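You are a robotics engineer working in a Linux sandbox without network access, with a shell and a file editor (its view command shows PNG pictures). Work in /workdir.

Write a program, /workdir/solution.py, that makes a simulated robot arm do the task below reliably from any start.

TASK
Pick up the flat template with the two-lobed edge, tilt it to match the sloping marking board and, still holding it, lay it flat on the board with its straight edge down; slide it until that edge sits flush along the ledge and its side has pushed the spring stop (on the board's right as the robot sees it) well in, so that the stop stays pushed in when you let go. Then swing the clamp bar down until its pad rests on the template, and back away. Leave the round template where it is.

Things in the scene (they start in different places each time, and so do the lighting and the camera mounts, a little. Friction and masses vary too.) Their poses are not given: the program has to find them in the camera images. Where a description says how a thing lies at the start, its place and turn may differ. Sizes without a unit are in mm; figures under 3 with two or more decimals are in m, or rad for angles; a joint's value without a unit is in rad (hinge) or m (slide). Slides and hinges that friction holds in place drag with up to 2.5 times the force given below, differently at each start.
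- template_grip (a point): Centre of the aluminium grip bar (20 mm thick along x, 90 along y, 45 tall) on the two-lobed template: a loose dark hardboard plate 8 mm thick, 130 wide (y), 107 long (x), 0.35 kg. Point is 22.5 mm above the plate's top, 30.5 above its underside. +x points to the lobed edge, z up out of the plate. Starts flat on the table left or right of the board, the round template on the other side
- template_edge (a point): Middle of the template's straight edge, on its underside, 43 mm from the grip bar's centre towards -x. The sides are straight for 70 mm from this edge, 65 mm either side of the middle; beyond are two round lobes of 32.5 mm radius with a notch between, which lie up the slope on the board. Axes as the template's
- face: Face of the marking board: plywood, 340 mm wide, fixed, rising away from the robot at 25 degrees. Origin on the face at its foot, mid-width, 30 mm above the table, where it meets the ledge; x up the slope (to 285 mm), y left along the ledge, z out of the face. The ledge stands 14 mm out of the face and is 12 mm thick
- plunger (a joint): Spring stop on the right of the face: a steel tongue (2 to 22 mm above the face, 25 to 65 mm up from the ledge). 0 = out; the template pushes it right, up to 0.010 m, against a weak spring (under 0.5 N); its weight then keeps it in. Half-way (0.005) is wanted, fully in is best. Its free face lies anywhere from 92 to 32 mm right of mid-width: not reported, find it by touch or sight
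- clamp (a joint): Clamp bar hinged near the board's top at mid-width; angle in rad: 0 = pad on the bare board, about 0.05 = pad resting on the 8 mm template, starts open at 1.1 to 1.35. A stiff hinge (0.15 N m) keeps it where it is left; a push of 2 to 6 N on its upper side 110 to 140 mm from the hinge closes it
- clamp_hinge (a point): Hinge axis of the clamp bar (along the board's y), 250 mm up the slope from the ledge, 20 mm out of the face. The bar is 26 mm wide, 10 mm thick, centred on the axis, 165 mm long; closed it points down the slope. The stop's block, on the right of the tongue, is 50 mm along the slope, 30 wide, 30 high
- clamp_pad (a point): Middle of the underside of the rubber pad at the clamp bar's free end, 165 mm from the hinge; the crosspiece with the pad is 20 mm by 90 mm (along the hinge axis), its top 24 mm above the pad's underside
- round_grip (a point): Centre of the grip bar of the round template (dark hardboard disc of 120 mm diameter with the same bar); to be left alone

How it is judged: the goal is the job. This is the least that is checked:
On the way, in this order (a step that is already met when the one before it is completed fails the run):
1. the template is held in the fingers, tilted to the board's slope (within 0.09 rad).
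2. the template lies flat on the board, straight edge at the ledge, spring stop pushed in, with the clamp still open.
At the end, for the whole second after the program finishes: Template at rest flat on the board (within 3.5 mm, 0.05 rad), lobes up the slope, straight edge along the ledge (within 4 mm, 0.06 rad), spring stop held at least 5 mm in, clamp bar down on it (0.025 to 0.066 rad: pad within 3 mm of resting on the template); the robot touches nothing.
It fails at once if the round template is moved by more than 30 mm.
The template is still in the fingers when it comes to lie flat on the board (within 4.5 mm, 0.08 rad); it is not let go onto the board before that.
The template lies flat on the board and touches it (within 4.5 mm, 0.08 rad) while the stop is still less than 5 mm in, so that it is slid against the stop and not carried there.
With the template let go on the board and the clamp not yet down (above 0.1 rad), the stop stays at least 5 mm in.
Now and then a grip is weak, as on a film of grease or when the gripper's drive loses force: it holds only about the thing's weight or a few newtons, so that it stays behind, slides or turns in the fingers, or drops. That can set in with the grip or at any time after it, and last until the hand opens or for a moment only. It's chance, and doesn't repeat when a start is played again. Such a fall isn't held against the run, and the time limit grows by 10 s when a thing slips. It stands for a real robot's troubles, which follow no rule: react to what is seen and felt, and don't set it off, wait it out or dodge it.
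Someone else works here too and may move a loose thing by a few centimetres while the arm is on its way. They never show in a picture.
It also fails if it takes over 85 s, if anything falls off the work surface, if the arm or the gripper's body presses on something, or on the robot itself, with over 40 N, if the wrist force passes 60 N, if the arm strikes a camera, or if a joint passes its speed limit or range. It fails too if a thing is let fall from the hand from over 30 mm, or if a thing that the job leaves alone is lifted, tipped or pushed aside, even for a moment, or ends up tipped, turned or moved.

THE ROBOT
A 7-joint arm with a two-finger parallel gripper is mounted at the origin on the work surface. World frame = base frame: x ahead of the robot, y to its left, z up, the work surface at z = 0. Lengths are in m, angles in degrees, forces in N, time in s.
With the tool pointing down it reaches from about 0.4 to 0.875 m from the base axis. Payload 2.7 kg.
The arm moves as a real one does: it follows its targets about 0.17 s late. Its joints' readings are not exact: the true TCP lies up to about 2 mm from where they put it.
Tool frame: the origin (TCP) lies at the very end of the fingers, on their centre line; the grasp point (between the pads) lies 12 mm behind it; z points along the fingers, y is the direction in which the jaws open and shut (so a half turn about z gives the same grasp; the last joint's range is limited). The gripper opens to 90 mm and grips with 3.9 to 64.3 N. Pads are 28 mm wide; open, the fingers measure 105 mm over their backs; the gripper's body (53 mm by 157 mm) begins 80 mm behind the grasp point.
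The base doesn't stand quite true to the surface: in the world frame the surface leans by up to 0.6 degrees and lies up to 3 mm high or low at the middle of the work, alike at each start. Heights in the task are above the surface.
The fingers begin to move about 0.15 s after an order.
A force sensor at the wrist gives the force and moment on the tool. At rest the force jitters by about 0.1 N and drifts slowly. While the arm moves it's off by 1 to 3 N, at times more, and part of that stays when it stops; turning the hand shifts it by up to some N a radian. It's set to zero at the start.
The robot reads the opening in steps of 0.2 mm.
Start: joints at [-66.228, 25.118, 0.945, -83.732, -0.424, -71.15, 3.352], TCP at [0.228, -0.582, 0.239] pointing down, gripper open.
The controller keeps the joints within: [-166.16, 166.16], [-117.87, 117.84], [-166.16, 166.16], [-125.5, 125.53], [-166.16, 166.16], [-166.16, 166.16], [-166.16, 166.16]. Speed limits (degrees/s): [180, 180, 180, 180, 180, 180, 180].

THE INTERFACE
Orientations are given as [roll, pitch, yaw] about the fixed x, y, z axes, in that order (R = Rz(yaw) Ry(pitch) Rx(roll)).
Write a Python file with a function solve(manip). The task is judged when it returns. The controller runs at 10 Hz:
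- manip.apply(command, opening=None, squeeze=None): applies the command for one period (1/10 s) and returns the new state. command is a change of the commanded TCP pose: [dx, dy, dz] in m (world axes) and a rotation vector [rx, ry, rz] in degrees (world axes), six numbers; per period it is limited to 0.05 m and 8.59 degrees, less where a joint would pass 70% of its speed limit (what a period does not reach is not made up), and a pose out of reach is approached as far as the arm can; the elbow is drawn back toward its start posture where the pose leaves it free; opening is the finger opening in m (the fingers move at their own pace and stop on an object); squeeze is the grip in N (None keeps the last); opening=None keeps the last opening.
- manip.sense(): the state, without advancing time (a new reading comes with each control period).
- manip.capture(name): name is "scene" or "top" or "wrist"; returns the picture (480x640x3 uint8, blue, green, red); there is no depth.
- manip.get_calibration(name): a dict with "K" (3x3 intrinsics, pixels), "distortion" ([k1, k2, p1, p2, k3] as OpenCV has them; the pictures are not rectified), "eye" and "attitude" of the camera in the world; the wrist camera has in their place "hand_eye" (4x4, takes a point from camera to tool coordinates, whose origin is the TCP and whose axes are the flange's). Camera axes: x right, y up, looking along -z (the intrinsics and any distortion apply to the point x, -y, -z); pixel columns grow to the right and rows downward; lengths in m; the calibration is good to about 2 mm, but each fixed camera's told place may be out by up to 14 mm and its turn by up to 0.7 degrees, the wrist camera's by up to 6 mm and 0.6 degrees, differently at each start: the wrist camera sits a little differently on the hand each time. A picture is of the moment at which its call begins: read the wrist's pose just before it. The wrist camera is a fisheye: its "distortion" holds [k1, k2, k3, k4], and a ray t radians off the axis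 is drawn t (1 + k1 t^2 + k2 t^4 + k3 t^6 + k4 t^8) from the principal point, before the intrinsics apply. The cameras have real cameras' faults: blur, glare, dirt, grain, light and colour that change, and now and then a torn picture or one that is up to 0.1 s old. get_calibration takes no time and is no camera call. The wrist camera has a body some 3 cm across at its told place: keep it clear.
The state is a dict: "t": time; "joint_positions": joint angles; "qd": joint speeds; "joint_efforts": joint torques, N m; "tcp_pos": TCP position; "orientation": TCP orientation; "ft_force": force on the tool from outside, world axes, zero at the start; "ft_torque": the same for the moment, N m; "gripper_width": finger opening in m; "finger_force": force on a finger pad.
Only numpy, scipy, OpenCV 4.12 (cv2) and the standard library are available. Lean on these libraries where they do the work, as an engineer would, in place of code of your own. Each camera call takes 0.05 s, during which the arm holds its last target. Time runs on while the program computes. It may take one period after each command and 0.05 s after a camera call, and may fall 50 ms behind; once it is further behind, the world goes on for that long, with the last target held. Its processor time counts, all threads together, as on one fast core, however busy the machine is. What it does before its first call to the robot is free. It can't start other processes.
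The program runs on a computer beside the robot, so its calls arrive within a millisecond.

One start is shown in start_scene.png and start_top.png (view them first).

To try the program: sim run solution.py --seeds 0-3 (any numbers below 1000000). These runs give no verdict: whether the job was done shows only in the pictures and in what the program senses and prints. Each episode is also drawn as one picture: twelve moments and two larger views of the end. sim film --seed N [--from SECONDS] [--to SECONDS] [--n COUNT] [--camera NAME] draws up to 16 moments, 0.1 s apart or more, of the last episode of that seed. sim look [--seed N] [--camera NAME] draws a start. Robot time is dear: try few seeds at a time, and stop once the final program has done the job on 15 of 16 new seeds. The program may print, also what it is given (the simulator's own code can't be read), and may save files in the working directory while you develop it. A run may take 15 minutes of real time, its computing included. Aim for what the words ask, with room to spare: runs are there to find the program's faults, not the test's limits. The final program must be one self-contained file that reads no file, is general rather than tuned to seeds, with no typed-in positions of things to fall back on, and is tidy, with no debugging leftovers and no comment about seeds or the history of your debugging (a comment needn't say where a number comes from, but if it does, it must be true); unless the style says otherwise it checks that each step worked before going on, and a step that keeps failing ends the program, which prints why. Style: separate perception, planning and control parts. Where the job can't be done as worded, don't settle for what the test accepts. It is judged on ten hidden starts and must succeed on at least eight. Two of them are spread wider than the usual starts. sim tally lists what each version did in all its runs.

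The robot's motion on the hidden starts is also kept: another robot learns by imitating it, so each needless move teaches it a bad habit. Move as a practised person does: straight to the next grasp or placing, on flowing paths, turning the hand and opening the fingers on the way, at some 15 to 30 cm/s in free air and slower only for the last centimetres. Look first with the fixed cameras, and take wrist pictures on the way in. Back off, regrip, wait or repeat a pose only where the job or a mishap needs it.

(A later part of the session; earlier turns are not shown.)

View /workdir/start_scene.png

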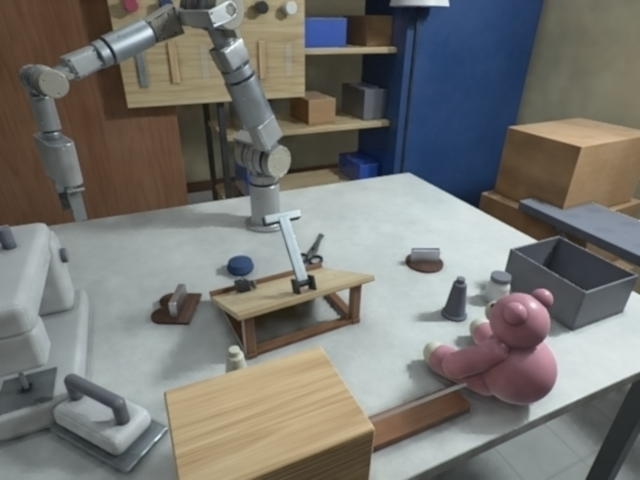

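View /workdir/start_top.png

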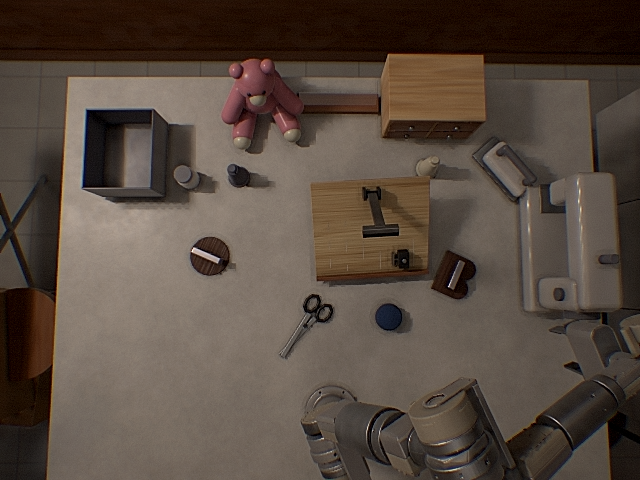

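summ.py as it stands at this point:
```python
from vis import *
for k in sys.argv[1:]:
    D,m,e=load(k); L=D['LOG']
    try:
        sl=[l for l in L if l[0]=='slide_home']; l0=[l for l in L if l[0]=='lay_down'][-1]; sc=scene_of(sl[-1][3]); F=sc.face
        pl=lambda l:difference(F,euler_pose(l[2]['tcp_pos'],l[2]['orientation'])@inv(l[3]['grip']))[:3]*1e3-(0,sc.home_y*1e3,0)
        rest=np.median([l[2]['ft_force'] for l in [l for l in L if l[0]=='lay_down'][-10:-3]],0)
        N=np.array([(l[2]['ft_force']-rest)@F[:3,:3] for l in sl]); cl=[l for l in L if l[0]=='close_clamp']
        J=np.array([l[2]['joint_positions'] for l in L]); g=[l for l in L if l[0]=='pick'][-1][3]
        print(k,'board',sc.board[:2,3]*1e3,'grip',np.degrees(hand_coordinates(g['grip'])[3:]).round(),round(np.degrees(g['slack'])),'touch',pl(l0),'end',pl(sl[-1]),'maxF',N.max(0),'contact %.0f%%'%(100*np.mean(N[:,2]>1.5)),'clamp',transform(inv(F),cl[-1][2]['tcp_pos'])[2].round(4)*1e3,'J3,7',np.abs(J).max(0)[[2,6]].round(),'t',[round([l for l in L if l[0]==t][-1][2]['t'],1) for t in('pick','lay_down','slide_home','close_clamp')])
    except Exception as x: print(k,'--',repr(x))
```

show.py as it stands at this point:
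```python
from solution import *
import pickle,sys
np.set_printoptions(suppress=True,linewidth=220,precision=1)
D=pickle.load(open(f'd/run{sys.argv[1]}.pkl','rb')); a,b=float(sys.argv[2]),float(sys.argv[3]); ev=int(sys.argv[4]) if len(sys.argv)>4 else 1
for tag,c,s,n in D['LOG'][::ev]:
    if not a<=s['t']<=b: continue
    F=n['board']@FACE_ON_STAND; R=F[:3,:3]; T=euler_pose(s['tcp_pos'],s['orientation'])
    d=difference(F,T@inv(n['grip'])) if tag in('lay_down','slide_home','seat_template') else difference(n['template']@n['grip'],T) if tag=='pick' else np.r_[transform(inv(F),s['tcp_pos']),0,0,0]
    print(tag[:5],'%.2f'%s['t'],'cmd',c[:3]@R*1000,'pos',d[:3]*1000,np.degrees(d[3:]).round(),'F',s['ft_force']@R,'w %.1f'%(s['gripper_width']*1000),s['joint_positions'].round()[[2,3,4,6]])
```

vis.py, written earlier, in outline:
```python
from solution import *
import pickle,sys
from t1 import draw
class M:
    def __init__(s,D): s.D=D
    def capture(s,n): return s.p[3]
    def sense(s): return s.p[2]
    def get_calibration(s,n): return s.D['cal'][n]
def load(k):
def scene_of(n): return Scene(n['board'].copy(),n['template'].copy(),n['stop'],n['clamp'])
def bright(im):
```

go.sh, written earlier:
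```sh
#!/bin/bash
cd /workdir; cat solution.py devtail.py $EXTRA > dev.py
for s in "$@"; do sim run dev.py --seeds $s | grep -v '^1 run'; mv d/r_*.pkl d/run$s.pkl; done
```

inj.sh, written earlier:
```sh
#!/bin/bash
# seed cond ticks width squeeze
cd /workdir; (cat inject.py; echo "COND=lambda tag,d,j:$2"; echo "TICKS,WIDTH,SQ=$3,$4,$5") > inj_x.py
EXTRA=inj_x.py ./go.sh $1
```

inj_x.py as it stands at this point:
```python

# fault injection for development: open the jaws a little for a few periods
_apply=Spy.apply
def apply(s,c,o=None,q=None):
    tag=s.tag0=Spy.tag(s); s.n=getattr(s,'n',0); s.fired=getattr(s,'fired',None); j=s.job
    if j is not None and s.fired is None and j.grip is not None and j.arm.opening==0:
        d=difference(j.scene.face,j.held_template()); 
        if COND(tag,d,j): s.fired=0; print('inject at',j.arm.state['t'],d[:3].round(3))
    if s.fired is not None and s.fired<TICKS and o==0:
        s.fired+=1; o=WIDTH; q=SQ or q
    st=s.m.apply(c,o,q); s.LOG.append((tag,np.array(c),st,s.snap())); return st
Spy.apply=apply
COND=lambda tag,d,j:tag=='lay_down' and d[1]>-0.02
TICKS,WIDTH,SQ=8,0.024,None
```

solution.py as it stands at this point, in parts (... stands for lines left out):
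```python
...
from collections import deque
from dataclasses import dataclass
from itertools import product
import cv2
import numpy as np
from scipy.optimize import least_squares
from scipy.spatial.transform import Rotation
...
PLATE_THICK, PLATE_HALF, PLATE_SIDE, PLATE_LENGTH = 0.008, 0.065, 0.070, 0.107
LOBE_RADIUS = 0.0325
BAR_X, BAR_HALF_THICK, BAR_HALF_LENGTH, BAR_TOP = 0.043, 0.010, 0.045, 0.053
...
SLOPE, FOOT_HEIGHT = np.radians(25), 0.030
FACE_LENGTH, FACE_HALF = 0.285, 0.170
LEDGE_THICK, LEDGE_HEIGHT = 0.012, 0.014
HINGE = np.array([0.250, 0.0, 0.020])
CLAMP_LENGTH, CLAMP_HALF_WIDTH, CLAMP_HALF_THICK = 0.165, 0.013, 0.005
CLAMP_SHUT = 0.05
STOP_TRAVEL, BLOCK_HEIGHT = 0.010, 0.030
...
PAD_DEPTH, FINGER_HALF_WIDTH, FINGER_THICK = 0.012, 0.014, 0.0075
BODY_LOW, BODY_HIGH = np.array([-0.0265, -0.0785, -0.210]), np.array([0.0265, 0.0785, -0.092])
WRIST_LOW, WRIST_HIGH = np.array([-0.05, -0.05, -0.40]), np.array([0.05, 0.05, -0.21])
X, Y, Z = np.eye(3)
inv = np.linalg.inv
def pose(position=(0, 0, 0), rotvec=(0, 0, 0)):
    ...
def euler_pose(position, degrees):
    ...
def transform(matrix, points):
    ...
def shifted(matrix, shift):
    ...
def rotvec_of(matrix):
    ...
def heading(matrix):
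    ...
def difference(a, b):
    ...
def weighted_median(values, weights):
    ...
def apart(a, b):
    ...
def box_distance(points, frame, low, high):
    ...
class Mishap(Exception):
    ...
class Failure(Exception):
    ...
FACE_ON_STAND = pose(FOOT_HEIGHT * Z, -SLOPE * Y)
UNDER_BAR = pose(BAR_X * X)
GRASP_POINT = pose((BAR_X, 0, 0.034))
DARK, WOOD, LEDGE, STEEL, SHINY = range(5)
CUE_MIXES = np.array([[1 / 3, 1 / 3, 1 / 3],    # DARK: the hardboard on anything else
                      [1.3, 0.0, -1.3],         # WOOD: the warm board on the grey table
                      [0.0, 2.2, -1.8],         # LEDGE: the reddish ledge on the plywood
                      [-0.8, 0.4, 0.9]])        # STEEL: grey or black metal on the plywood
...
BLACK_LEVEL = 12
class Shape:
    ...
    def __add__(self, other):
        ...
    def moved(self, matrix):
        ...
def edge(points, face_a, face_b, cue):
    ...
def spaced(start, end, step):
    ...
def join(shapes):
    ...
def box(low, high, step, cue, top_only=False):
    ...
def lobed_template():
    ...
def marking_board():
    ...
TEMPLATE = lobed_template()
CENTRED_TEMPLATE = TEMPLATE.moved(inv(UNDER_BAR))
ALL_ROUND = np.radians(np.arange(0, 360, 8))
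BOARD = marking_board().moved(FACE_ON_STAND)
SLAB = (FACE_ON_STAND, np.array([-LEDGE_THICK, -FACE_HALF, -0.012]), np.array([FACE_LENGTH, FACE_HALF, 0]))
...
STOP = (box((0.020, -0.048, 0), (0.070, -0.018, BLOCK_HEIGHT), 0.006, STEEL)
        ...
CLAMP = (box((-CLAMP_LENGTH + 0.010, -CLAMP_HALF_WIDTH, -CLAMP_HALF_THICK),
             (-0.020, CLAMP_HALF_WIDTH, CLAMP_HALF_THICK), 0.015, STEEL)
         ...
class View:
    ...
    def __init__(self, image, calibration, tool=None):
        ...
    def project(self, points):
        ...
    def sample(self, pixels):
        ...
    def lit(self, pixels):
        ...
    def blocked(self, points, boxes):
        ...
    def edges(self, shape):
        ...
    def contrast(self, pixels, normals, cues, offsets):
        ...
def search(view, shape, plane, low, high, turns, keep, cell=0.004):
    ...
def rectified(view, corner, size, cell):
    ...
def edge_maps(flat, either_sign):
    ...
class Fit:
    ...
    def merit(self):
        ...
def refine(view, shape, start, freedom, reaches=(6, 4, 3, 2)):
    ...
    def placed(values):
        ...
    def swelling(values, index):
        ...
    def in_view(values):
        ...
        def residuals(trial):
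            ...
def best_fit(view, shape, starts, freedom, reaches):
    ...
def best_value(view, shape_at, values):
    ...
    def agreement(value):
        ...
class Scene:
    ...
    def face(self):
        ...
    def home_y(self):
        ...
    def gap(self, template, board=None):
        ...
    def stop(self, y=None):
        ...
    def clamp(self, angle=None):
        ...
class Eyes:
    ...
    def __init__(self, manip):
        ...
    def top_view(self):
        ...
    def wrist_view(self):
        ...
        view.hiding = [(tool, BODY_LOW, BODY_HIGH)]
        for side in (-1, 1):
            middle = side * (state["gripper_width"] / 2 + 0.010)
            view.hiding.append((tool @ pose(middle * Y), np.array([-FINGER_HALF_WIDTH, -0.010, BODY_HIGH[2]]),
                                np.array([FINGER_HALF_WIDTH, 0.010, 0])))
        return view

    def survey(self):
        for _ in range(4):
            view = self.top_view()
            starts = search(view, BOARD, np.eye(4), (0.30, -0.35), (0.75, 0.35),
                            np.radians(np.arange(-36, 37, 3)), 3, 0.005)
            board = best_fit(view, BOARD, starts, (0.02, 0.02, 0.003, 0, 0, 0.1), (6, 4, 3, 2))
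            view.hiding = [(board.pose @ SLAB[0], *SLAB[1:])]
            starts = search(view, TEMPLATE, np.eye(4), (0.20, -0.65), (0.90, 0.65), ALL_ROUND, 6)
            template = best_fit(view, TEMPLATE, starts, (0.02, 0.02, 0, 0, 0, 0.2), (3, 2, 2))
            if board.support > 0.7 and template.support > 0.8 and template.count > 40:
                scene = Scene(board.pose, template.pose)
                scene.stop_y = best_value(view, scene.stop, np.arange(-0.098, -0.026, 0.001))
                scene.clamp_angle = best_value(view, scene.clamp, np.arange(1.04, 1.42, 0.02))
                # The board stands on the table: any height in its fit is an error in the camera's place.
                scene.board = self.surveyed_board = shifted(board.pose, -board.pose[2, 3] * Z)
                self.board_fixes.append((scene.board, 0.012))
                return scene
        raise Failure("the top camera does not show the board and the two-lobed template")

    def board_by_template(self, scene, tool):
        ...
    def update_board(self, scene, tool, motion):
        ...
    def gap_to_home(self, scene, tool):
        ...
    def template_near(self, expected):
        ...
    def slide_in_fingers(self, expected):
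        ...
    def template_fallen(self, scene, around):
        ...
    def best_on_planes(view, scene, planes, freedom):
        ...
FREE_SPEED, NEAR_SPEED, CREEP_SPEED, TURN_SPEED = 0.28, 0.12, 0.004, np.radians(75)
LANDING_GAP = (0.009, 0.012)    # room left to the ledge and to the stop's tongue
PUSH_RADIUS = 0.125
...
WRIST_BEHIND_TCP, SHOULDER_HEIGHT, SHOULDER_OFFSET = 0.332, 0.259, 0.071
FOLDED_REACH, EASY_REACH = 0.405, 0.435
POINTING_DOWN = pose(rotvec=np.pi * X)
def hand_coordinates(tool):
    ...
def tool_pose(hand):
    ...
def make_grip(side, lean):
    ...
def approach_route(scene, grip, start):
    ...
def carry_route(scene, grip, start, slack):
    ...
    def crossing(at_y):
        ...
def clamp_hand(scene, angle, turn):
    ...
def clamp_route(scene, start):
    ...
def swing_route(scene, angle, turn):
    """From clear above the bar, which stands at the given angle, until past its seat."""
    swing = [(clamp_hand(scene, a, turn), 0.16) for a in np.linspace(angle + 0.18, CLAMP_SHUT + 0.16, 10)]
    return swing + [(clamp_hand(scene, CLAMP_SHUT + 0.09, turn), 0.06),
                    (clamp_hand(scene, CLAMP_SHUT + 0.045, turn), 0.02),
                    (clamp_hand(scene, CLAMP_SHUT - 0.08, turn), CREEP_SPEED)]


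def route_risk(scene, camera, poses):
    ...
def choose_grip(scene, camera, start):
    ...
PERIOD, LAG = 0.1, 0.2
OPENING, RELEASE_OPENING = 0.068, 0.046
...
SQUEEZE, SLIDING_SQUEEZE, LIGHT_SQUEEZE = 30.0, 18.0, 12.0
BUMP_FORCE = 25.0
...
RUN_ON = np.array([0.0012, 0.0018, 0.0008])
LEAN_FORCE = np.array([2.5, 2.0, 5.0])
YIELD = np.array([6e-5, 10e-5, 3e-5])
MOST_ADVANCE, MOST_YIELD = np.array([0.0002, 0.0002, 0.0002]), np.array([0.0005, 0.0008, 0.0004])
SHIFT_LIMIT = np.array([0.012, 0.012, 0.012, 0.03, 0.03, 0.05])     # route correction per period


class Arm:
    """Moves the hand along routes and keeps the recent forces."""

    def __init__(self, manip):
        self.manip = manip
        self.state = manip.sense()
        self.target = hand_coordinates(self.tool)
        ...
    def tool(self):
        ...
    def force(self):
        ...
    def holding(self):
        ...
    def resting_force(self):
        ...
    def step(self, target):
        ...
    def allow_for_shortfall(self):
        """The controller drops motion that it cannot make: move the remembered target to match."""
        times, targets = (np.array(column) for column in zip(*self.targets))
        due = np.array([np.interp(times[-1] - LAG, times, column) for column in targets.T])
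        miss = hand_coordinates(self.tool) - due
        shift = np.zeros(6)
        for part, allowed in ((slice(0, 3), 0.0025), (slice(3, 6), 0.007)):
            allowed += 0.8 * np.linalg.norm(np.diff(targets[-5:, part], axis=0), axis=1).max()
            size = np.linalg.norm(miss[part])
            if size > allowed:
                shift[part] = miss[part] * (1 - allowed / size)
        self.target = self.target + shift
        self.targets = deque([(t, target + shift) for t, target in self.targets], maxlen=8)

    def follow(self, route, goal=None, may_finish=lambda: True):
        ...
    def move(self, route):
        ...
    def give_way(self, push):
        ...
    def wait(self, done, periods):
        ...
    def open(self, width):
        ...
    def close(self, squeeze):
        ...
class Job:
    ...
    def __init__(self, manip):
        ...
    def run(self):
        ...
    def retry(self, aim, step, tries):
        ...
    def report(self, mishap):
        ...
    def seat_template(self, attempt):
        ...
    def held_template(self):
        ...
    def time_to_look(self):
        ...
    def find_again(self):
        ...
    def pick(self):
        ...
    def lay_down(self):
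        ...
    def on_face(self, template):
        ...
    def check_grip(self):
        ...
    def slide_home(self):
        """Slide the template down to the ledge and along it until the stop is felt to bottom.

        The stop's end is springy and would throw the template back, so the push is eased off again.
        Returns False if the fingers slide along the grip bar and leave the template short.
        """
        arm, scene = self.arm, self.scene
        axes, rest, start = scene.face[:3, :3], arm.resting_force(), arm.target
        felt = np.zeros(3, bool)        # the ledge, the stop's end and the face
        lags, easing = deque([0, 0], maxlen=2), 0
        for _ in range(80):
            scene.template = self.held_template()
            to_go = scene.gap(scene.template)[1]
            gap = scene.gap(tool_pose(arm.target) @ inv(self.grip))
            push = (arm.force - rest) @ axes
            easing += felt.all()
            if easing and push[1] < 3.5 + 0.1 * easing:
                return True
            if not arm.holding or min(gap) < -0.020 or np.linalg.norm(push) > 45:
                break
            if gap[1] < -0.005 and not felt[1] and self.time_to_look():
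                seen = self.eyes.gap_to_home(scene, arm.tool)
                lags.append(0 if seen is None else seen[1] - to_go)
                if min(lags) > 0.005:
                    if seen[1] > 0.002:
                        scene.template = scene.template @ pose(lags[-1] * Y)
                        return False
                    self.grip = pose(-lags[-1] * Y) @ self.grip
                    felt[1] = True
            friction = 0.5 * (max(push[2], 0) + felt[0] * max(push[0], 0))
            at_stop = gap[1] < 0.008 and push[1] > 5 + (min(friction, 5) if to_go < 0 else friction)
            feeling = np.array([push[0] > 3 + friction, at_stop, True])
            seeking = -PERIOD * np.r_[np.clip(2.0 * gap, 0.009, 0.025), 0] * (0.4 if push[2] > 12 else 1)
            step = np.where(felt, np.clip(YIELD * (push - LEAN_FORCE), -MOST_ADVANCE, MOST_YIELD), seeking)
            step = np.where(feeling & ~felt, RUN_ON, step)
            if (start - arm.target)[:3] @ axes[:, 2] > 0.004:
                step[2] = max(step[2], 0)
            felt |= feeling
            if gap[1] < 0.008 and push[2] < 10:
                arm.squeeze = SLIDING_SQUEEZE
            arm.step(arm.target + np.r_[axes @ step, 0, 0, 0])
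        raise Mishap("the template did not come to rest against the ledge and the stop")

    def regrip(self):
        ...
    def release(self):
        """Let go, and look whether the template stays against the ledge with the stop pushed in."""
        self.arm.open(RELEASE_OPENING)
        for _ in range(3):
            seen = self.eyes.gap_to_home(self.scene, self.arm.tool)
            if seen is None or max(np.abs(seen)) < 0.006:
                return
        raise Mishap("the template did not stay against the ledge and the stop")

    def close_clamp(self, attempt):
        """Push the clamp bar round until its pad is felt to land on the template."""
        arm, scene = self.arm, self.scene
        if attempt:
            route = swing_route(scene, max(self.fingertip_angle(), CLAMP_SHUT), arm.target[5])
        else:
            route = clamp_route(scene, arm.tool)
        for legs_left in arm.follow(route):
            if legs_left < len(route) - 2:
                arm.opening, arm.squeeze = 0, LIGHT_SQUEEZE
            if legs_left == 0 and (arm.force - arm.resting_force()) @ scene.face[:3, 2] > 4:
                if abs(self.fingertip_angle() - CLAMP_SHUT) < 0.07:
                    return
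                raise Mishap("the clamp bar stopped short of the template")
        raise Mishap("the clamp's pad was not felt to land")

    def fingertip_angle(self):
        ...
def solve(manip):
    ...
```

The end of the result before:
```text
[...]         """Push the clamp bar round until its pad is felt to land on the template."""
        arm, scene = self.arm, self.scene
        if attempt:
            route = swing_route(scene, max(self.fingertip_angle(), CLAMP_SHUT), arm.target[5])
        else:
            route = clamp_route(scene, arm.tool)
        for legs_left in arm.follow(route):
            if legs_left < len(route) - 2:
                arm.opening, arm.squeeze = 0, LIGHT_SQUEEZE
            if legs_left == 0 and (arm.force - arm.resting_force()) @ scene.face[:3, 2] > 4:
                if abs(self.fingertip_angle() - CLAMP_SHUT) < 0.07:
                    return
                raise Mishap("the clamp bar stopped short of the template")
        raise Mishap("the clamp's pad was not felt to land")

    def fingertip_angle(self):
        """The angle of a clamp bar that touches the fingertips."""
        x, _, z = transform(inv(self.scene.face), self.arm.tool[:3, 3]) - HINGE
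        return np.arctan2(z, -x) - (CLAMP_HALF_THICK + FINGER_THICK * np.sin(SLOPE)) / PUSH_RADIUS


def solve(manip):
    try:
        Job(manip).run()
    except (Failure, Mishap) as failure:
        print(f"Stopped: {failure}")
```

```bash
cd /workdir && python3 - <<'E'
s=open('solution.py').read()
def rep(a,b):
    global s
    assert s.count(a)==1,(s.count(a),a)
    s=s.replace(a,b)
def between(a,b,new):
    global s
    i=s.index(a); j=s.index(b,i); s=s[:i]+new+s[j:]
between("            friction = 0.5 *","            if (start - arm.target)",'''            feeling = contacts(push, felt, gap, to_go)
            step = sliding_step(push, felt, feeling, gap)
''')
rep('''class Arm:''','''def contacts(push, felt, gap, to_go):
    """Whether the ledge, the stop's end and the face push back, beyond what friction explains."""
    friction = 0.5 * (max(push[2], 0) + felt[0] * max(push[0], 0))
    at_stop = gap[1] < 0.008 and push[1] > 5 + (min(friction, 5) if to_go < 0 else friction)
    return np.array([push[0] > 3 + friction, at_stop, True])


def sliding_step(push, felt, feeling, gap):
    """One period's move on the face: seek each contact, go back on meeting it, then lean on it."""
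    seeking = -PERIOD * np.r_[np.clip(2.0 * gap, 0.009, 0.025), 0] * (0.4 if push[2] > 12 else 1)
    leaning = np.clip(YIELD * (push - LEAN_FORCE), -MOST_ADVANCE, MOST_YIELD)
    return np.where(felt, leaning, np.where(feeling, RUN_ON, seeking))


class Arm:''')
rep('''            to_go = scene.gap(scene.template)[1]
            gap = scene.gap(tool_pose(arm.target) @ inv(self.grip))
''','''            to_go = scene.gap(scene.template)[1]
            gap = scene.gap(tool_pose(arm.target) @ inv(self.grip))     # at the target, which runs ahead
''')
between("        for _ in range(3):\n            seen = self.eyes.gap_to_home","    def close_clamp",'''        doubts = 0
        for _ in range(3):
            seen = self.eyes.gap_to_home(self.scene, self.arm.tool)
            if seen is not None and max(np.abs(seen)) < 0.006:
                return
            doubts += seen is not None
        if doubts >= 2:
            raise Mishap("the template did not stay against the ledge and the stop")

''')
rep('''    def survey(self):
''','''    def survey(self):
        """Find the board, its stop and clamp, and the two-lobed template in the top picture."""
''')
open('solution.py','w').write(s)
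E
./inj.sh 34 "tag=='slide_home'" 25 0.0215 None; ./inj.sh 35 "tag=='lay_down' and abs(d[1]-j.scene.home_y-0.02)<0.06" 6 0.024 None; ./inj.sh 36 "tag=='lay_down'" 12 0.024 None; python3 summ.py 34 35 36
```

```text
seed 34: ran (34.37 s, 0.42 s of it while the program computed)
  peaks (forces smoothed over 0.04 s; joint_speed as a share of its limit): {'wrist_N': 44.04, 'joint_speed': 0.68}
  printed:
    inject at 10.9583 [0.009 0.033 0.   ]
    slide_home [-1.8 17.6]
    slide_home [-1.7 17.5]
    13.1 s: the fingers slid along the grip bar
    slide_home [-1.2  6.6]
    slide_home [-1.3  7. ]
    16.8 s: the fingers keep sliding along the grip bar
    17.5 s: the template slipped out of the fingers
    release [0.7 1.3]
    30.4 s: the hand bumped into something
seed 34 drawn, picture: /workdir/pics/film_88_34.png
seed 35: ran (26.25 s, 0.35 s of it while the program computed)
  peaks (forces smoothed over 0.04 s; joint_speed as a share of its limit): {'wrist_N': 18.71, 'joint_speed': 0.41}; upsets: ['template was moved 22 mm at 1.0 s']
  printed:
    inject at 6.1167 [ 0.006 -0.078  0.055]
    7.2 s: the template slipped out of the fingers
    slide_home [ 0.2 -0.6]
    release [0.2 2.4]
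seed 35 drawn, picture: /workdir/pics/film_89_35.png
seed 36: ran (26.22 s, 0.37 s of it while the program computed)
  peaks (forces smoothed over 0.04 s; joint_speed as a share of its limit): {'wrist_N': 19.18, 'joint_speed': 0.47}
  printed:
    inject at 6.025 [ 0.087  0.336 -0.074]
    7.5 s: the template slipped out of the fingers
    release [0.2 0.9]
seed 36 drawn, picture: /workdir/pics/film_90_36.png
34 board [438.8 -15.9] grip [20. -0. 90.] 0 touch [12.5 21.7  4.4] end [0.3 0.2 8.5] maxF [14.1  6.8  9.1] contact 71% clamp 35.0 J3,7 [ 60. 166.] t [20.5, 22.9, 26.0, 32.3]
35 board [462.5 -79.5] grip [ -0.   0. -90.] 0 touch [ 9.3 21.7  2.1] end [-0.4  1.1  2.5] maxF [16.3 14.4 18.3] contact 85% clamp 36.0 J3,7 [57. 75.] t [10.6, 14.2, 18.8, 24.1]
36 board [476.5  50.4] grip [-0. -0. 90.] 0 touch [ 9.  22.8  2.7] end [-0.4 -0.6  2.5] maxF [ 8.9 12.7 16.4] contact 55% clamp 35.5 J3,7 [ 47. 108.] t [11.7, 17.2, 19.4, 24.1]
```

```bash
cd /workdir && python3 show.py 34 12.8 17.6 2| cut -c1-130; echo; python3 show.py 34 25.5 34.5 2| cut -c1-130; sim film --seed 34 --from 26 --to 33.5 --n 16
```

```text
slide 12.91 cmd [-0.9 -0.9 -0. ] pos [-2.7  6.5  1.1] [-0.  1. -0.] F [9.1 3.3 0.2] w 21.5 [ -38. -125.   70. -166.]
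slide 13.11 cmd [ 0.5 -0.9 -0. ] pos [-2.9  6.5  1.3] [-0.  1. -0.] F [14.7  5.2  1.2] w 21.7 [ -37. -125.   70. -166.]
seat_ 13.36 cmd [0. 0. 0.] pos [-4.   5.3  1.6] [ 0.  1. -0.] F [ 1.4  0.6 -0.1] w 24.2 [ -37. -125.   70. -166.]
seat_ 13.56 cmd [0.1 2.  0. ] pos [-4.4  4.3  1.7] [-0.  1. -0.] F [ 2.4  0.9 -0.6] w 44.1 [ -37. -125.   70. -166.]
seat_ 13.76 cmd [0.4 6.  0. ] pos [-2.7  9.1  2.1] [ 0.  1. -0.] F [ 2.2  0.5 -1.2] w 45.9 [ -38. -125.   70. -166.]
seat_ 13.96 cmd [0.3 4.2 0. ] pos [-0.  18.5  2.6] [ 0.  0. -0.] F [ 2.1  1.1 -0.9] w 45.9 [ -40. -125.   72. -166.]
seat_ 14.16 cmd [0. 0. 0.] pos [ 0.5 27.2  2.1] [ 0.  0. -0.] F [ 2.   0.9 -0.6] w 45.9 [ -42. -125.   74. -166.]
seat_ 14.36 cmd [0. 0. 0.] pos [ 0.3 28.9  1.7] [ 0.  0. -0.] F [ 2.3  0.4 -0.4] w 33.1 [ -43. -125.   74. -166.]
seat_ 14.56 cmd [0. 0. 0.] pos [-0.  28.9  1.7] [ 0.  0. -0.] F [-0.9  0.5  1.2] w 21.7 [ -43. -125.   74. -166.]
slide 14.76 cmd [-0.9 -2.5  0.8] pos [ 0.  28.9  1.7] [ 0.  0. -0.] F [0.4 1.  1.8] w 20.0 [ -43. -125.   74. -166.]
slide 14.96 cmd [-0.9 -2.5 -0.1] pos [-0.7 24.9  1.6] [-0.  0. -1.] F [ 1.2  1.6 -0.1] w 20.0 [ -43. -125.   74. -166.]
slide 15.16 cmd [-0.9 -1.6 -0.2] pos [-0.8 21.1  2.1] [-0.  0. -0.] F [ 0.7  1.7 -1.8] w 19.9 [ -41. -125.   73. -166.]
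slide 15.36 cmd [-0.9 -1.  -0.2] pos [-0.6 17.4  2.7] [-0.  0. -0.] F [ 0.7  1.6 -1.9] w 19.9 [ -41. -125.   72. -166.]
slide 15.56 cmd [-0.9 -0.9 -0.2] pos [-1.3 15.4  3. ] [-0.  0. -0.] F [ 2.9  2.  -1.5] w 19.9 [ -40. -125.   72. -166.]
slide 15.76 cmd [-0.9 -0.9 -0.2] pos [-1.6 13.7  3.1] [-0.  0. -0.] F [ 6.2  2.  -1.3] w 20.0 [ -40. -125.   72. -166.]
slide 15.96 cmd [ 0.2 -0.9 -0.2] pos [-1.9 11.7  3.1] [-0.  0. -0.] F [11.2  2.3 -0.7] w 20.0 [ -40. -125.   72. -166.]
slide 16.16 cmd [ 0.5 -0.9 -0.1] pos [-2.  10.   2.9] [-0.  0. -0.] F [12.3  2.  -0.2] w 20.0 [ -40. -125.   71. -166.]
slide 16.36 cmd [ 0.4 -0.9 -0.1] pos [-2.   7.9  2.6] [-0.  1. -0.] F [10.2  2.1 -0.5] w 20.0 [ -39. -125.   71. -166.]
slide 16.61 cmd [ 0.3 -0.9 -0.1] pos [-2.1  5.6  2.2] [-0.  1. -0.] F [9.4 2.2 0.3] w 20.0 [ -39. -125.   71. -166.]
slide 16.81 cmd [ 0.3 -0.9 -0.1] pos [-2.1  4.2  1.9] [-0.  1. -0.] F [ 8.5  2.4 -0.7] w 20.2 [ -39. -125.   71. -166.]
lay_d 17.06 cmd [-0.2  0.3 10. ] pos [-2.2  3.4  3.7] [-0.  1. -0.] F [ 8.6  0.7 -2.6] w 20.2 [ -38. -125.   70. -165.]
lay_d 17.31 cmd [-1.9  5.  15.5] pos [-2.8  4.4 25.1] [-0.  1. -0.] F [ 6.8  0.4 -1.8] w 20.0 [ -42. -125.   64. -159.]
lay_d 17.51 cmd [-1.7  7.4  3.9] pos [-8.2 13.5 49.5] [-0.  4. -0.] F [ 1.1  1.3 -0.4] w 2.5 [ -47. -124.   56. -149.]

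slide 25.52 cmd [-0.9  0.3 -0.2] pos [ 2.7 10.9  9.5] [-0.  1.  0.] F [ 2.   6.3 -3.7] w 19.9 [ -16. -125.   62. -166.]
slide 25.72 cmd [-0.9  0.3 -0.1] pos [ 1.3 11.1  9. ] [-0.  1.  0.] F [ 1.4  5.4 -3.2] w 19.9 [ -17. -125.   62. -166.]
slide 25.92 cmd [-0.9  0.2 -0.1] pos [ 0.3 11.2  8.5] [-0.  1.  0.] F [ 6.2  4.5 -2.1] w 19.9 [ -17. -125.   62. -166.]
relea 26.12 cmd [0. 0. 0.] pos [43.7 15.5 30.1] [0. 0. 0.] F [11.9  2.7 -2.7] w 20.0 [ -17. -125.   62. -166.]
relea 26.32 cmd [0. 0. 0.] pos [42.9 15.3 30. ] [0. 0. 0.] F [ 2.2  1.4 -0.3] w 33.1 [ -18. -125.   62. -166.]
close 26.57 cmd [ 0.3 -0.3  7.5] pos [40.6 16.7 30.5] [0. 0. 0.] F [ 1.3  1.3 -1.1] w 45.9 [ -18. -125.   62. -165.]
close 26.77 cmd [-0.7 -1.1 17.8] pos [37.3 16.3 43.9] [0. 0. 0.] F [ 1.9  0.9 -2.1] w 45.9 [ -20. -125.   58. -161.]
close 26.97 cmd [-2.3 -1.7 21.2] pos [23.2 18.5 73.9] [0. 0. 0.] F [ 0.8  0.7 -1.1] w 45.9 [ -24. -125.   44. -143.]
close 27.17 cmd [ 4.6 -1.6 18. ] pos [ 20.   17.3 108.8] [0. 0. 0.] F [ 0.9  1.4 -0.2] w 45.9 [ -29. -121.   26. -120.]
close 27.37 cmd [15.6 -1.3 12.2] pos [ 31.   12.8 143.2] [0. 0. 0.] F [ 0.4 -0.2 -0.6] w 33.1 [ -32. -116.   13. -103.]
close 27.57 cmd [19.4 -1.3 10.2] pos [ 61.8   6.2 171.4] [0. 0. 0.] F [ 0.8  0.1 -0.1] w 9.2 [ -32. -110.    9.  -98.]
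close 27.77 cmd [19.6 -0.9  4.5] pos [100.2   3.  192.4] [0. 0. 0.] F [0.2 1.4 0.1] w 0.5 [ -30. -104.    8.  -98.]
close 27.97 cmd [19.8 -0.3 -5.3] pos [140.    0.9 202.4] [0. 0. 0.] F [1.4 0.7 0.1] w 0.5 [-28. -98.   8. -97.]
close 28.17 cmd [ 11.6   0.  -12.5] pos [177.9  -2.1 194. ] [0. 0. 0.] F [ 1.2 -1.4  0.9] w 0.5 [-25. -92.   8. -97.]
close 28.37 cmd [ -0.7  -0.  -13.3] pos [202.3  -0.9 171.4] [0. 0. 0.] F [ 1.  -0.  -0.7] w 0.5 [-23. -89.   9. -98.]
close 28.57 cmd [-9.5 -0.  -8.9] pos [214.9   1.3 146. ] [0. 0. 0.] F [ 2.3  1.3 -0.4] w 0.5 [-20. -88.   9. -98.]
close 28.77 cmd [-13.3   0.   -8.6] pos [199.6   3.1 126.2] [0. 0. 0.] F [1.9 1.1 2.3] w 0.5 [-19. -91.   9. -97.]
close 28.97 cmd [-10.7   0.  -11.7] pos [173.2   3.1 105.8] [0. 0. 0.] F [ 2.3 -0.1 -0. ] w 0.5 [-18. -95.   8. -97.]
close 29.17 cmd [ -7.3  -0.  -13.4] pos [154.1   3.1  86.2] [0. 0. 0.] F [2.8 1.2 1.2] w 0.5 [-17. -99.   8. -97.]
close 29.37 cmd [-3.2  0.  -9. ] pos [139.2   2.8  62. ] [0. 0. 0.] F [ 3.  -0.4  0.4] w 0.5 [ -16. -101.    8.  -97.]
close 29.57 cmd [-0.6  0.  -3. ] pos [130.3   2.5  42.9] [0. 0. 0.] F [2.9 0.5 1. ] w 0.5 [ -15. -102.    8.  -97.]
close 29.77 cmd [-0.2  0.  -1.1] pos [127.9   2.2  35. ] [0. 0. 0.] F [3.5 0.9 4.1] w 0.5 [ -14. -102.    8.  -97.]
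close 29.97 cmd [1.9 2.7 5.1] pos [127.9   2.1  34.4] [0. 0. 0.] F [ 4.9  5.5 46.6] w 0.5 [ -13. -102.    7.  -97.]
close 30.17 cmd [0. 0. 0.] pos [127.9   2.2  34.8] [0. 0. 0.] F [ 3.7 -1.1 17.5] w 0.5 [ -12. -103.    7.  -96.]
close 30.37 cmd [0. 0. 0.] pos [127.9   2.2  34.8] [0. 0. 0.] F [ 4.2 -1.3 15.8] w 0.5 [ -12. -103.    6.  -96.]
close 30.57 cmd [ 0.  -0.6  2.9] pos [127.6   2.8  35.3] [0. 0. 0.] F [ 1.  -0.1 -0.9] w 0.5 [ -11. -103.    6.  -96.]
close 30.77 cmd [-0.3 -0.6  1.2] pos [127.8   3.2  40.9] [0. 0. 0.] F [ 0.5  0.2 -0.7] w 0.5 [ -11. -103.    6.  -95.]
close 30.97 cmd [-0.5  0.  -2.4] pos [128.2   2.3  44.1] [0. 0. 0.] F [ 1.   0.2 -0.9] w 0.5 [ -10. -103.    5.  -95.]
close 31.17 cmd [-0.1 -0.  -0.9] pos [127.7   2.3  42.4] [0. 0. 0.] F [ 0.9  0.1 -0.5] w 0.5 [ -10. -103.    5.  -95.]
close 31.37 cmd [-0.  -0.  -0.4] pos [128.6   2.2  40.8] [0. 0. 0.] F [ 0.7 -0.1 -0.5] w 0.5 [  -9. -103.    5.  -95.]
close 31.57 cmd [-0.  -0.  -0.4] pos [127.8   2.1  38.5] [0. 0. 0.] F [ 0.7  0.2 -0.6] w 0.5 [  -9. -104.    5.  -95.]
close 31.77 cmd [-0.  -0.  -0.4] pos [127.1   2.   36.9] [0. 0. 0.] F [ 1.2  0.4 -0.6] w 0.5 [  -8. -104.    4.  -94.]
close 31.97 cmd [-0.  -0.  -0.4] pos [126.9   2.   35.9] [0. 0. 0.] F [ 1.   0.1 -0.5] w 0.5 [  -8. -104.    4.  -94.]
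close 32.17 cmd [-0.  -0.  -0.4] pos [126.9   2.   35.2] [0. 0. 0.] F [1.6 0.5 2.6] w 0.5 [  -8. -104.    4.  -94.]
 32.37 cmd [0.1 0.1 5.5] pos [126.8   2.   34.9] [0. 0. 0.] F [ 1.9  1.9 15. ] w 0.5 [  -7. -104.    4.  -94.]
 32.57 cmd [ 0.2  0.3 16.5] pos [125.3   2.   40.1] [0. 0. 0.] F [-0.3  0.7 -1.2] w 0.5 [  -7. -104.    4.  -94.]
 32.77 cmd [ 0.2  0.4 19.6] pos [126.4   1.6  73.1] [0. 0. 0.] F [ 0.5  0.3 -0.8] w 0.5 [  -7. -104.    3.  -93.]
 32.97 cmd [0.1 0.2 8.6] pos [127.8   3.5 110.1] [0. 0. 0.] F [ 1.  -0.2  0.5] w 0.5 [  -7. -104.    3.  -93.]
picture: /workdir/pics/part_1_34.png
```

```bash
cd /workdir && cat > lag.py <<'E'
from vis import *
from scipy.optimize import minimize
def data(k):
    D,m,e=load(k); L=D['LOG']; t=np.array([l[2]['t'] for l in L]); C=np.cumsum([l[1][:3] for l in L],0); P=np.array([l[2]['tcp_pos'] for l in L]); return L,t,C,P
# FIR on command increments in the clamp phase
A=[];B=[]
for k in '28 31 33 36 35 23 24 25'.split():
    L,t,C,P=data(k); I=[i for i,l in enumerate(L) if l[0]=='close_clamp'][8:-3]
    for i in I: A+=list(np.diff(C[i-6:i+1],axis=0).T[:,::-1]); B+=list(P[i]-P[i-1])
w=np.linalg.lstsq(np.array(A),np.array(B),rcond=None)[0]; np.set_printoptions(precision=2); print(w,w.sum(),w@np.arange(6)); np.set_printoptions(precision=1)
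for k in '20 21 22 28 29 30 31 32 33 34 35 36'.split():
    L,t,C,P=data(k); I=[i for i,l in enumerate(L) if l[0]=='close_clamp']; I=I[:60]
    T=np.array([l[3]['target'][:3]+l[1][:3] for l in L])
    n=next(j for j,i in enumerate(I) if j>15 and np.linalg.norm(L[i][1][:3])<0.0012)
    ms=np.array([P[i]-(T[i]-sum(L[i-j][1][:3] for j in range(2))) for i in I[n-20:n+2:2]])*1e3
    print(k,'z',ms[:,2],'|xy|',np.linalg.norm(ms[:,:2],axis=1).round())
E
python3 lag.py
```

```text
[ 0.16  0.29  0.28  0.2   0.14 -0.05] 1.0192885482837697 1.759801962546729
20 z [ -2.4  -2.6  -5.   -6.7  -3.6  -9.6 -10.1  -9.2  -4.2  -3.7  -4.2] |xy| [6. 8. 6. 2. 2. 2. 2. 4. 5. 3. 2.]
21 z [ 7.8  5.8  3.2  0.7  0.2 -5.8 -7.7 -3.8 -0.3  0.4  0.6] |xy| [4. 6. 5. 0. 2. 4. 3. 4. 4. 2. 2.]
22 z [ 2.9  0.4 -0.9 -2.  -0.1 -4.6 -6.2 -5.8 -0.4  0.6  0.2] |xy| [3. 4. 4. 1. 2. 3. 1. 1. 2. 2. 2.]
28 z [ 4.1  1.1 -1.  -3.4 -4.4 -7.9 -8.1 -4.7 -1.  -0.5 -0.3] |xy| [6. 7. 4. 1. 1. 1. 2. 4. 4. 2. 1.]
29 z [ 1.4  0.9 -0.9 -1.4 -2.3 -4.4 -4.8 -4.5  0.8  1.3  0.3] |xy| [5. 5. 2. 3. 3. 2. 0. 1. 2. 1. 1.]
30 z [ 4.2  3.6  1.5 -0.3  2.2 -4.2 -4.3 -3.9  1.5  2.2  1.8] |xy| [ 8. 10.  8.  4.  3.  2.  3.  4.  5.  4.  3.]
31 z [ 6.1  2.8  1.   2.3 -3.8 -4.9 -5.1 -1.8  1.8  2.5  2.5] |xy| [11. 10.  6.  5.  3.  4.  5.  6.  7.  5.  5.]
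32 z [ 3.3 -0.4  0.5  1.1 -0.5 -1.1 -1.5 -1.8  3.   3.7 -0.5] |xy| [7. 7. 3. 3. 2. 4. 4. 4. 5. 3. 2.]
33 z [ 3.5  0.  -2.3 -1.5 -6.4 -7.9 -8.1 -6.  -1.3 -0.6 -0.3] |xy| [7. 7. 3. 2. 2. 0. 2. 3. 4. 2. 1.]
34 z [ -7.5 -10.6 -13.8 -14.3 -10.  -10.3 -14.2 -10.5  -7.9  -6.7  -5.9] |xy| [3. 0. 2. 4. 2. 3. 4. 6. 6. 5. 5.]
35 z [ 6.5  6.2  4.2  3.4  2.3 -3.5 -3.8 -3.1  2.4  3.1  3. ] |xy| [8. 9. 7. 7. 5. 6. 6. 6. 6. 6. 5.]
36 z [ 3.1  0.1 -3.2 -0.4 -6.6 -7.1 -7.3 -4.4 -0.5  0.6  1. ] |xy| [6. 4. 1. 2. 3. 2. 2. 2. 3. 2. 2.]
```

```bash
cd /workdir && cat > lag2.py <<'E'
from vis import *
from scipy.ndimage import median_filter
np.set_printoptions(precision=2)
R={k:load(k)[0]['LOG'] for k in '21 22 28 31 33 35 36 26 27'.split()}
for name,lags,hold in (('pure',[.2],0),('pure hold',[.18],1),('4a',[.03,.13,.23,.33],1),('3a',[.08,.18,.28],1),('3b',[.06,.16,.26],1),('3c',[.1,.2,.3],1),('3d',[.04,.17,.3],1),('2',[.1,.24],1)):
    E=[];S=[]
    for k,L in R.items():
        t=np.array([l[2]['t'] for l in L]); c=np.array([l[1][:3] for l in L]); C=np.cumsum(c,0); P=np.array([l[2]['tcp_pos'] for l in L])
        tt,CC=(np.c_[t-.0999,t].ravel(),np.stack([C-c,C],1).reshape(-1,3)) if hold else (t,C)
        due=np.mean([np.column_stack([np.interp(t-g,tt,x) for x in CC.T]) for g in lags],0); m=P-due
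        ok=np.array([l[0] in('pick','lay_down','close_clamp') for l in L]); sp=np.array([np.linalg.norm(c[max(i-3,0):i+1],axis=1).max() for i in range(len(c))])
        for tag in('pick','lay_down','close_clamp'):
            I=np.array([i for i,l in enumerate(L) if l[0]==tag]); I=I[-28:] if tag!='pick' else I[-16:]
            E+=list(np.linalg.norm(m[I]-m[I[-3:]].mean(0),axis=1)); S+=list(sp[I])
    E=np.array(E)*1e3;S=np.array(S)*1e3
    print(name,[np.percentile(E[(S>=a)&(S<b)],[50,90]) for a,b in((0,1),(1,4),(4,10),(10,30))])
E
python3 lag2.py
```

```text
Traceback (most recent call last):
  File "/workdir/lag2.py", line 14, in <module>
    E+=list(np.linalg.norm(m[I]-m[I[-3:]].mean(0),axis=1)); S+=list(sp[I])
                           ~^^^
IndexError: arrays used as indices must be of integer (or boolean) type
```

```bash
cd /workdir && sed -i "s/ 26 27'/'/" lag2.py; python3 lag2.py
```

```text
pure [array([0.22, 1.43]), array([1.1 , 2.94]), array([2.02, 8.52]), array([4.51, 7.72])]
pure hold [array([0.21, 1.45]), array([1.13, 2.88]), array([2.26, 8.45]), array([3.63, 6.53])]
4a [array([0.21, 1.44]), array([1.07, 2.99]), array([1.8 , 8.99]), array([3.39, 7.18])]
3a [array([0.21, 1.44]), array([1.1 , 2.98]), array([1.93, 8.69]), array([3.56, 6.69])]
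3b [array([0.21, 1.47]), array([1.16, 2.92]), array([2.07, 9.34]), array([3.96, 7.62])]
3c [array([0.22, 1.41]), array([1.09, 3.01]), array([1.83, 8.17]), array([4.51, 8.12])]
3d [array([0.21, 1.45]), array([1.1 , 3.01]), array([1.9, 9.2]), array([3.52, 6.89])]
2 [array([0.21, 1.46]), array([1.12, 2.91]), array([2.08, 8.88]), array([3.63, 6.66])]
```

```bash
cd /workdir && python3 - <<'E'
s=open('solution.py').read()
def rep(a,b):
    global s
    assert s.count(a)==1,(s.count(a),a)
    s=s.replace(a,b)
rep("allowed += 0.8 * np.linalg.norm(np.diff(targets[-5:, part], axis=0), axis=1).max()","allowed += 0.45 * np.linalg.norm(np.diff(targets[-5:, part], axis=0), axis=1).max()")
rep("CLAMP_SHUT + 0.16, 10)]","CLAMP_SHUT + 0.19, 10)]")
rep("CLAMP_SHUT + 0.09, turn), 0.06)","CLAMP_SHUT + 0.115, turn), 0.05)")
rep("CLAMP_SHUT + 0.045, turn), 0.02)","CLAMP_SHUT + 0.06, turn), 0.016)")
rep("            if legs_left == 0 and (arm.force - arm.resting_force()) @ scene.face[:3, 2] > 4:","            if legs_left <= 1 and (arm.force - arm.resting_force()) @ scene.face[:3, 2] > (7 if legs_left else 4):")
open('solution.py','w').write(s)
E
./go.sh 34 20 37; python3 summ.py 34 20 37; for s in 34 20 37; do python3 show.py $s 0 50 | grep -v '^ ' | tail -22 | cut -c1-100 | awk 'NR%2==0';  python3 show.py $s 0 50 | grep '^ ' | head -2| cut -c1-100; echo; done
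```

```text
seed 34: ran (21.21 s, 0.31 s of it while the program computed)
  peaks (forces smoothed over 0.04 s; joint_speed as a share of its limit): {'wrist_N': 14.65, 'joint_speed': 0.5}
  printed:
    release [-2.   0.8]
seed 34 drawn, picture: /workdir/pics/film_91_34.png
seed 20: ran (24.94 s, 0.44 s of it while the program computed)
  peaks (forces smoothed over 0.04 s; joint_speed as a share of its limit): {'wrist_N': 13.57, 'joint_speed': 0.68}; upsets: ['template was moved 26 mm at 1.1 s']
  printed:
    4.6 s: the template slipped out of the fingers
    slide_home [-0.6 -0.6]
    release [-0.3  0.9]
seed 20 drawn, picture: /workdir/pics/film_92_20.png
seed 37: ran (52.51 s, 1.16 s of it while the program computed)
  peaks (forces smoothed over 0.04 s; joint_speed as a share of its limit): {'wrist_N': 22.37, 'joint_speed': 0.37}
  printed:
    8.6 s: the template has shifted in the fingers
    slide_home [-9.6 -1.1]
    slide_home [-10.1  -0.6]
    slide_home [-10.   -0.7]
    slide_home [-10.2  -1.8]
    release [-10.3   0.1]
    release [-10.1   0.1]
    release [-10.3   0.2]
    12.7 s: the template did not stay against the ledge and the stop
    slide_home [-8.7 -1.1]
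    release [-9.2  0. ]
    release [-9.2  0.1]
    release [-9.2  0.1]
    22.6 s: the template did not stay against the ledge and the stop
    slide_home [-8.2 -1. ]
    slide_home [-8.7 -1.2]
    release [-9.   0.4]
    release [-9.   0.4]
    release [-9.   0.4]
    32.8 s: the template did not stay against the ledge and the stop
    slide_home [-6.7 -1.2]
    release [-9.5 -0.2]
    release [-9.5 -0.2]
    release [-9.5 -0.2]
    42.0 s: the template did not stay against the ledge and the stop
    slide_home [-7.5 -1.4]
    release [-9.7  0.4]
    release [-9.8  0.4]
    release [-9.8  0.4]
    51.1 s: the template did not stay against the ledge and the stop
    Stopped: could not seat the template in 5 tries
seed 37 drawn, picture: /workdir/pics/film_93_37.png
34 board [440.1 -16.7] grip [10. -0. 90.] 10 touch [ 7.1 22.9  0.3] end [-1.2 -0.1  0.5] maxF [12.7 11.7 12.1] contact 71% clamp 35.6 J3,7 [ 64. 166.] t [3.7, 10.7, 13.5, 19.1]
20 board [422.2   7.3] grip [ 20.   0. -90.] 10 touch [ 8.1 20.5  1.1] end [ 0.6 -0.2  0.8] maxF [ 7.6 13.1  8.7] contact 79% clamp 34.8 J3,7 [ 64. 109.] t [7.6, 13.8, 17.3, 22.8]
37 -- IndexError('list index out of range')
close 17.11 cmd [-0.5  0.  -2.1] pos [131.2  -2.6  50. ] [0. 0. 0.] F [3.3 0.2 1.1] w 0.5 [ -28.  -9
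close 17.31 cmd [-0.2 -0.  -1.2] pos [128.3  -2.7  43.5] [0. 0. 0.] F [3.2 0.6 1.4] w 0.5 [ -26.  -9
close 17.51 cmd [-0.1 -0.  -0.6] pos [125.8  -2.9  38.9] [0. 0. 0.] F [2.7 0.6 1.2] w 0.5 [ -25. -10
close 17.71 cmd [-0.  -0.  -0.4] pos [125.3  -2.4  38.9] [0. 0. 0.] F [ 0.4  0.1 -0.6] w 0.5 [ -23. 
close 17.91 cmd [-0.  -0.  -0.4] pos [126.9  -1.9  39.5] [0. 0. 0.] F [ 0.7  0.5 -0.5] w 0.5 [ -22. 
close 18.11 cmd [-0.  -0.  -0.4] pos [127.4  -1.9  39.1] [0. 0. 0.] F [ 0.7  0.3 -0.6] w 0.5 [ -21. 
close 18.31 cmd [-0.  -0.  -0.4] pos [127.4  -1.9  38.3] [0. 0. 0.] F [ 0.9  0.3 -0.2] w 0.5 [ -19. 
close 18.51 cmd [-0.  -0.  -0.4] pos [127.4  -1.9  37.8] [0. 0. 0.] F [0.8 0.2 1.7] w 0.5 [ -18. -10
close 18.71 cmd [-0.  -0.  -0.4] pos [127.3  -1.9  36.8] [0. 0. 0.] F [1.1 0.3 1.8] w 0.5 [ -17. -10
close 18.91 cmd [-0.  -0.  -0.4] pos [127.2  -1.9  36. ] [0. 0. 0.] F [0.6 0.3 1.9] w 0.5 [ -16. -10
close 19.11 cmd [-0.  -0.  -0.4] pos [127.2  -2.   35.6] [0. 0. 0.] F [1.1 0.9 6.5] w 0.5 [ -15. -10
 19.21 cmd [ 0.1 -0.1  5.5] pos [127.2  -1.9  35.6] [0. 0. 0.] F [0.9 0.8 4.7] w 0.5 [ -15. -102.   
 19.31 cmd [ 0.1 -0.2 11. ] pos [127.5  -2.   37.1] [0. 0. 0.] F [ 0.4  0.6 -1.1] w 0.5 [ -14. -102.

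close 20.84 cmd [-1.4  0.  -4.7] pos [134.7   1.   56.8] [0. 0. 0.] F [ 3.1 -0.1  1.5] w 0.5 [ -30. 
close 21.04 cmd [-0.4  0.  -1.8] pos [129.    1.1  44.6] [0. 0. 0.] F [ 3.4 -0.1  1.5] w 0.5 [ -28. 
close 21.24 cmd [-0.2 -0.  -1.1] pos [127.    0.9  39. ] [0. 0. 0.] F [2.9 0.6 1.2] w 0.5 [ -26. -10
close 21.44 cmd [ 0.2 -0.1  0.8] pos [124.9   0.6  35.7] [0. 0. 0.] F [2.7 0.7 1.2] w 0.5 [ -25. -10
close 21.64 cmd [-0.  -0.  -0.4] pos [125.5   0.4  37.5] [0. 0. 0.] F [ 0.9  0.3 -0.7] w 0.5 [ -23. 
close 21.84 cmd [-0.   0.  -0.4] pos [126.8   0.6  38.1] [0. 0. 0.] F [ 1.3  0.2 -0.4] w 0.5 [ -22. 
close 22.04 cmd [-0.  -0.  -0.4] pos [127.1   0.6  37.5] [0. 0. 0.] F [ 1.1  0.2 -0.5] w 0.5 [ -21. 
close 22.24 cmd [-0.   0.  -0.4] pos [127.    0.6  36.7] [0. 0. 0.] F [ 1.1  0.2 -0.5] w 0.5 [ -20. 
close 22.44 cmd [-0.  -0.  -0.4] pos [127.    0.6  35.9] [0. 0. 0.] F [ 1.1  0.1 -0.5] w 0.5 [ -18. 
close 22.64 cmd [-0.   0.  -0.4] pos [127.    0.6  35.4] [0. 0. 0.] F [1.3 0.5 1.7] w 0.5 [ -17. -10
close 22.84 cmd [-0.  -0.  -0.4] pos [126.9   0.6  34.8] [0. 0. 0.] F [1.7 0.6 5.6] w 0.5 [ -16. -10
 22.94 cmd [0.1 0.  5.5] pos [126.9   0.6  34.8] [0. 0. 0.] F [1.6 0.6 3.7] w 0.5 [ -16. -104.    9.
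 23.04 cmd [ 0.1  0.1 11. ] pos [127.2   0.6  36.3] [0. 0. 0.] F [ 1.3  0.6 -1.5] w 0.5 [ -16. -105.

lay_d 47.91 cmd [-0.  -0.  -0.4] pos [ 8.5 10.   1.2] [-0. -0. -0.] F [-1.6  0.8 -4.4] w 19.9 [ -59.
lay_d 48.11 cmd [-0.  -0.  -0.4] pos [ 8.4 10.   0.4] [-0. -0. -0.] F [-1.4  1.  -4.2] w 19.9 [ -59.
slide 48.31 cmd [-1.8 -2.5  0.8] pos [8.5 9.8 0.2] [-0. -0. -0.] F [-2.1  6.2 14.4] w 19.9 [ -59. -1
slide 48.51 cmd [-1.3 -2.5  0.2] pos [8.1 6.3 0.1] [-0. -0.  0.] F [-1.1  2.   0.6] w 19.9 [ -59. -1
slide 48.71 cmd [-0.9 -2.5 -0. ] pos [6.9 1.3 0.2] [-0. -0.  0.] F [-1.3  1.4 -3.1] w 19.9 [ -59. -1
slide 48.91 cmd [-0.9 -1.7 -0.1] pos [ 5.3 -3.   0.2] [-0. -0.  0.] F [-0.9  1.5 -2.9] w 19.9 [ -59.
slide 49.11 cmd [-0.9 -1.1 -0.1] pos [ 1.8 -6.1  0.2] [-0. -0.  0.] F [-0.8  1.7 -0.1] w 19.9 [ -59.
slide 49.31 cmd [-0.9 -0.9  0. ] pos [-0.4 -8.1  0.2] [-0. -0. -0.] F [0.1 2.7 3.6] w 19.9 [ -58. -1
slide 49.51 cmd [-0.9 -0.9  0.1] pos [-2.5 -9.8  0.3] [-0. -0. -0.] F [0.  2.3 3.4] w 19.9 [ -58. -1
slide 49.71 cmd [-0.9 -0.9  0. ] pos [ -4.6 -11.2   0.3] [-0. -0. -0.] F [0.2 2.7 1.3] w 19.9 [ -58.
slide 49.91 cmd [-0.9 -0.9  0. ] pos [ -6.1 -11.8   0.3] [ 0. -0.  0.] F [0.7 5.7 2.8] w 19.9 [ -58.
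```

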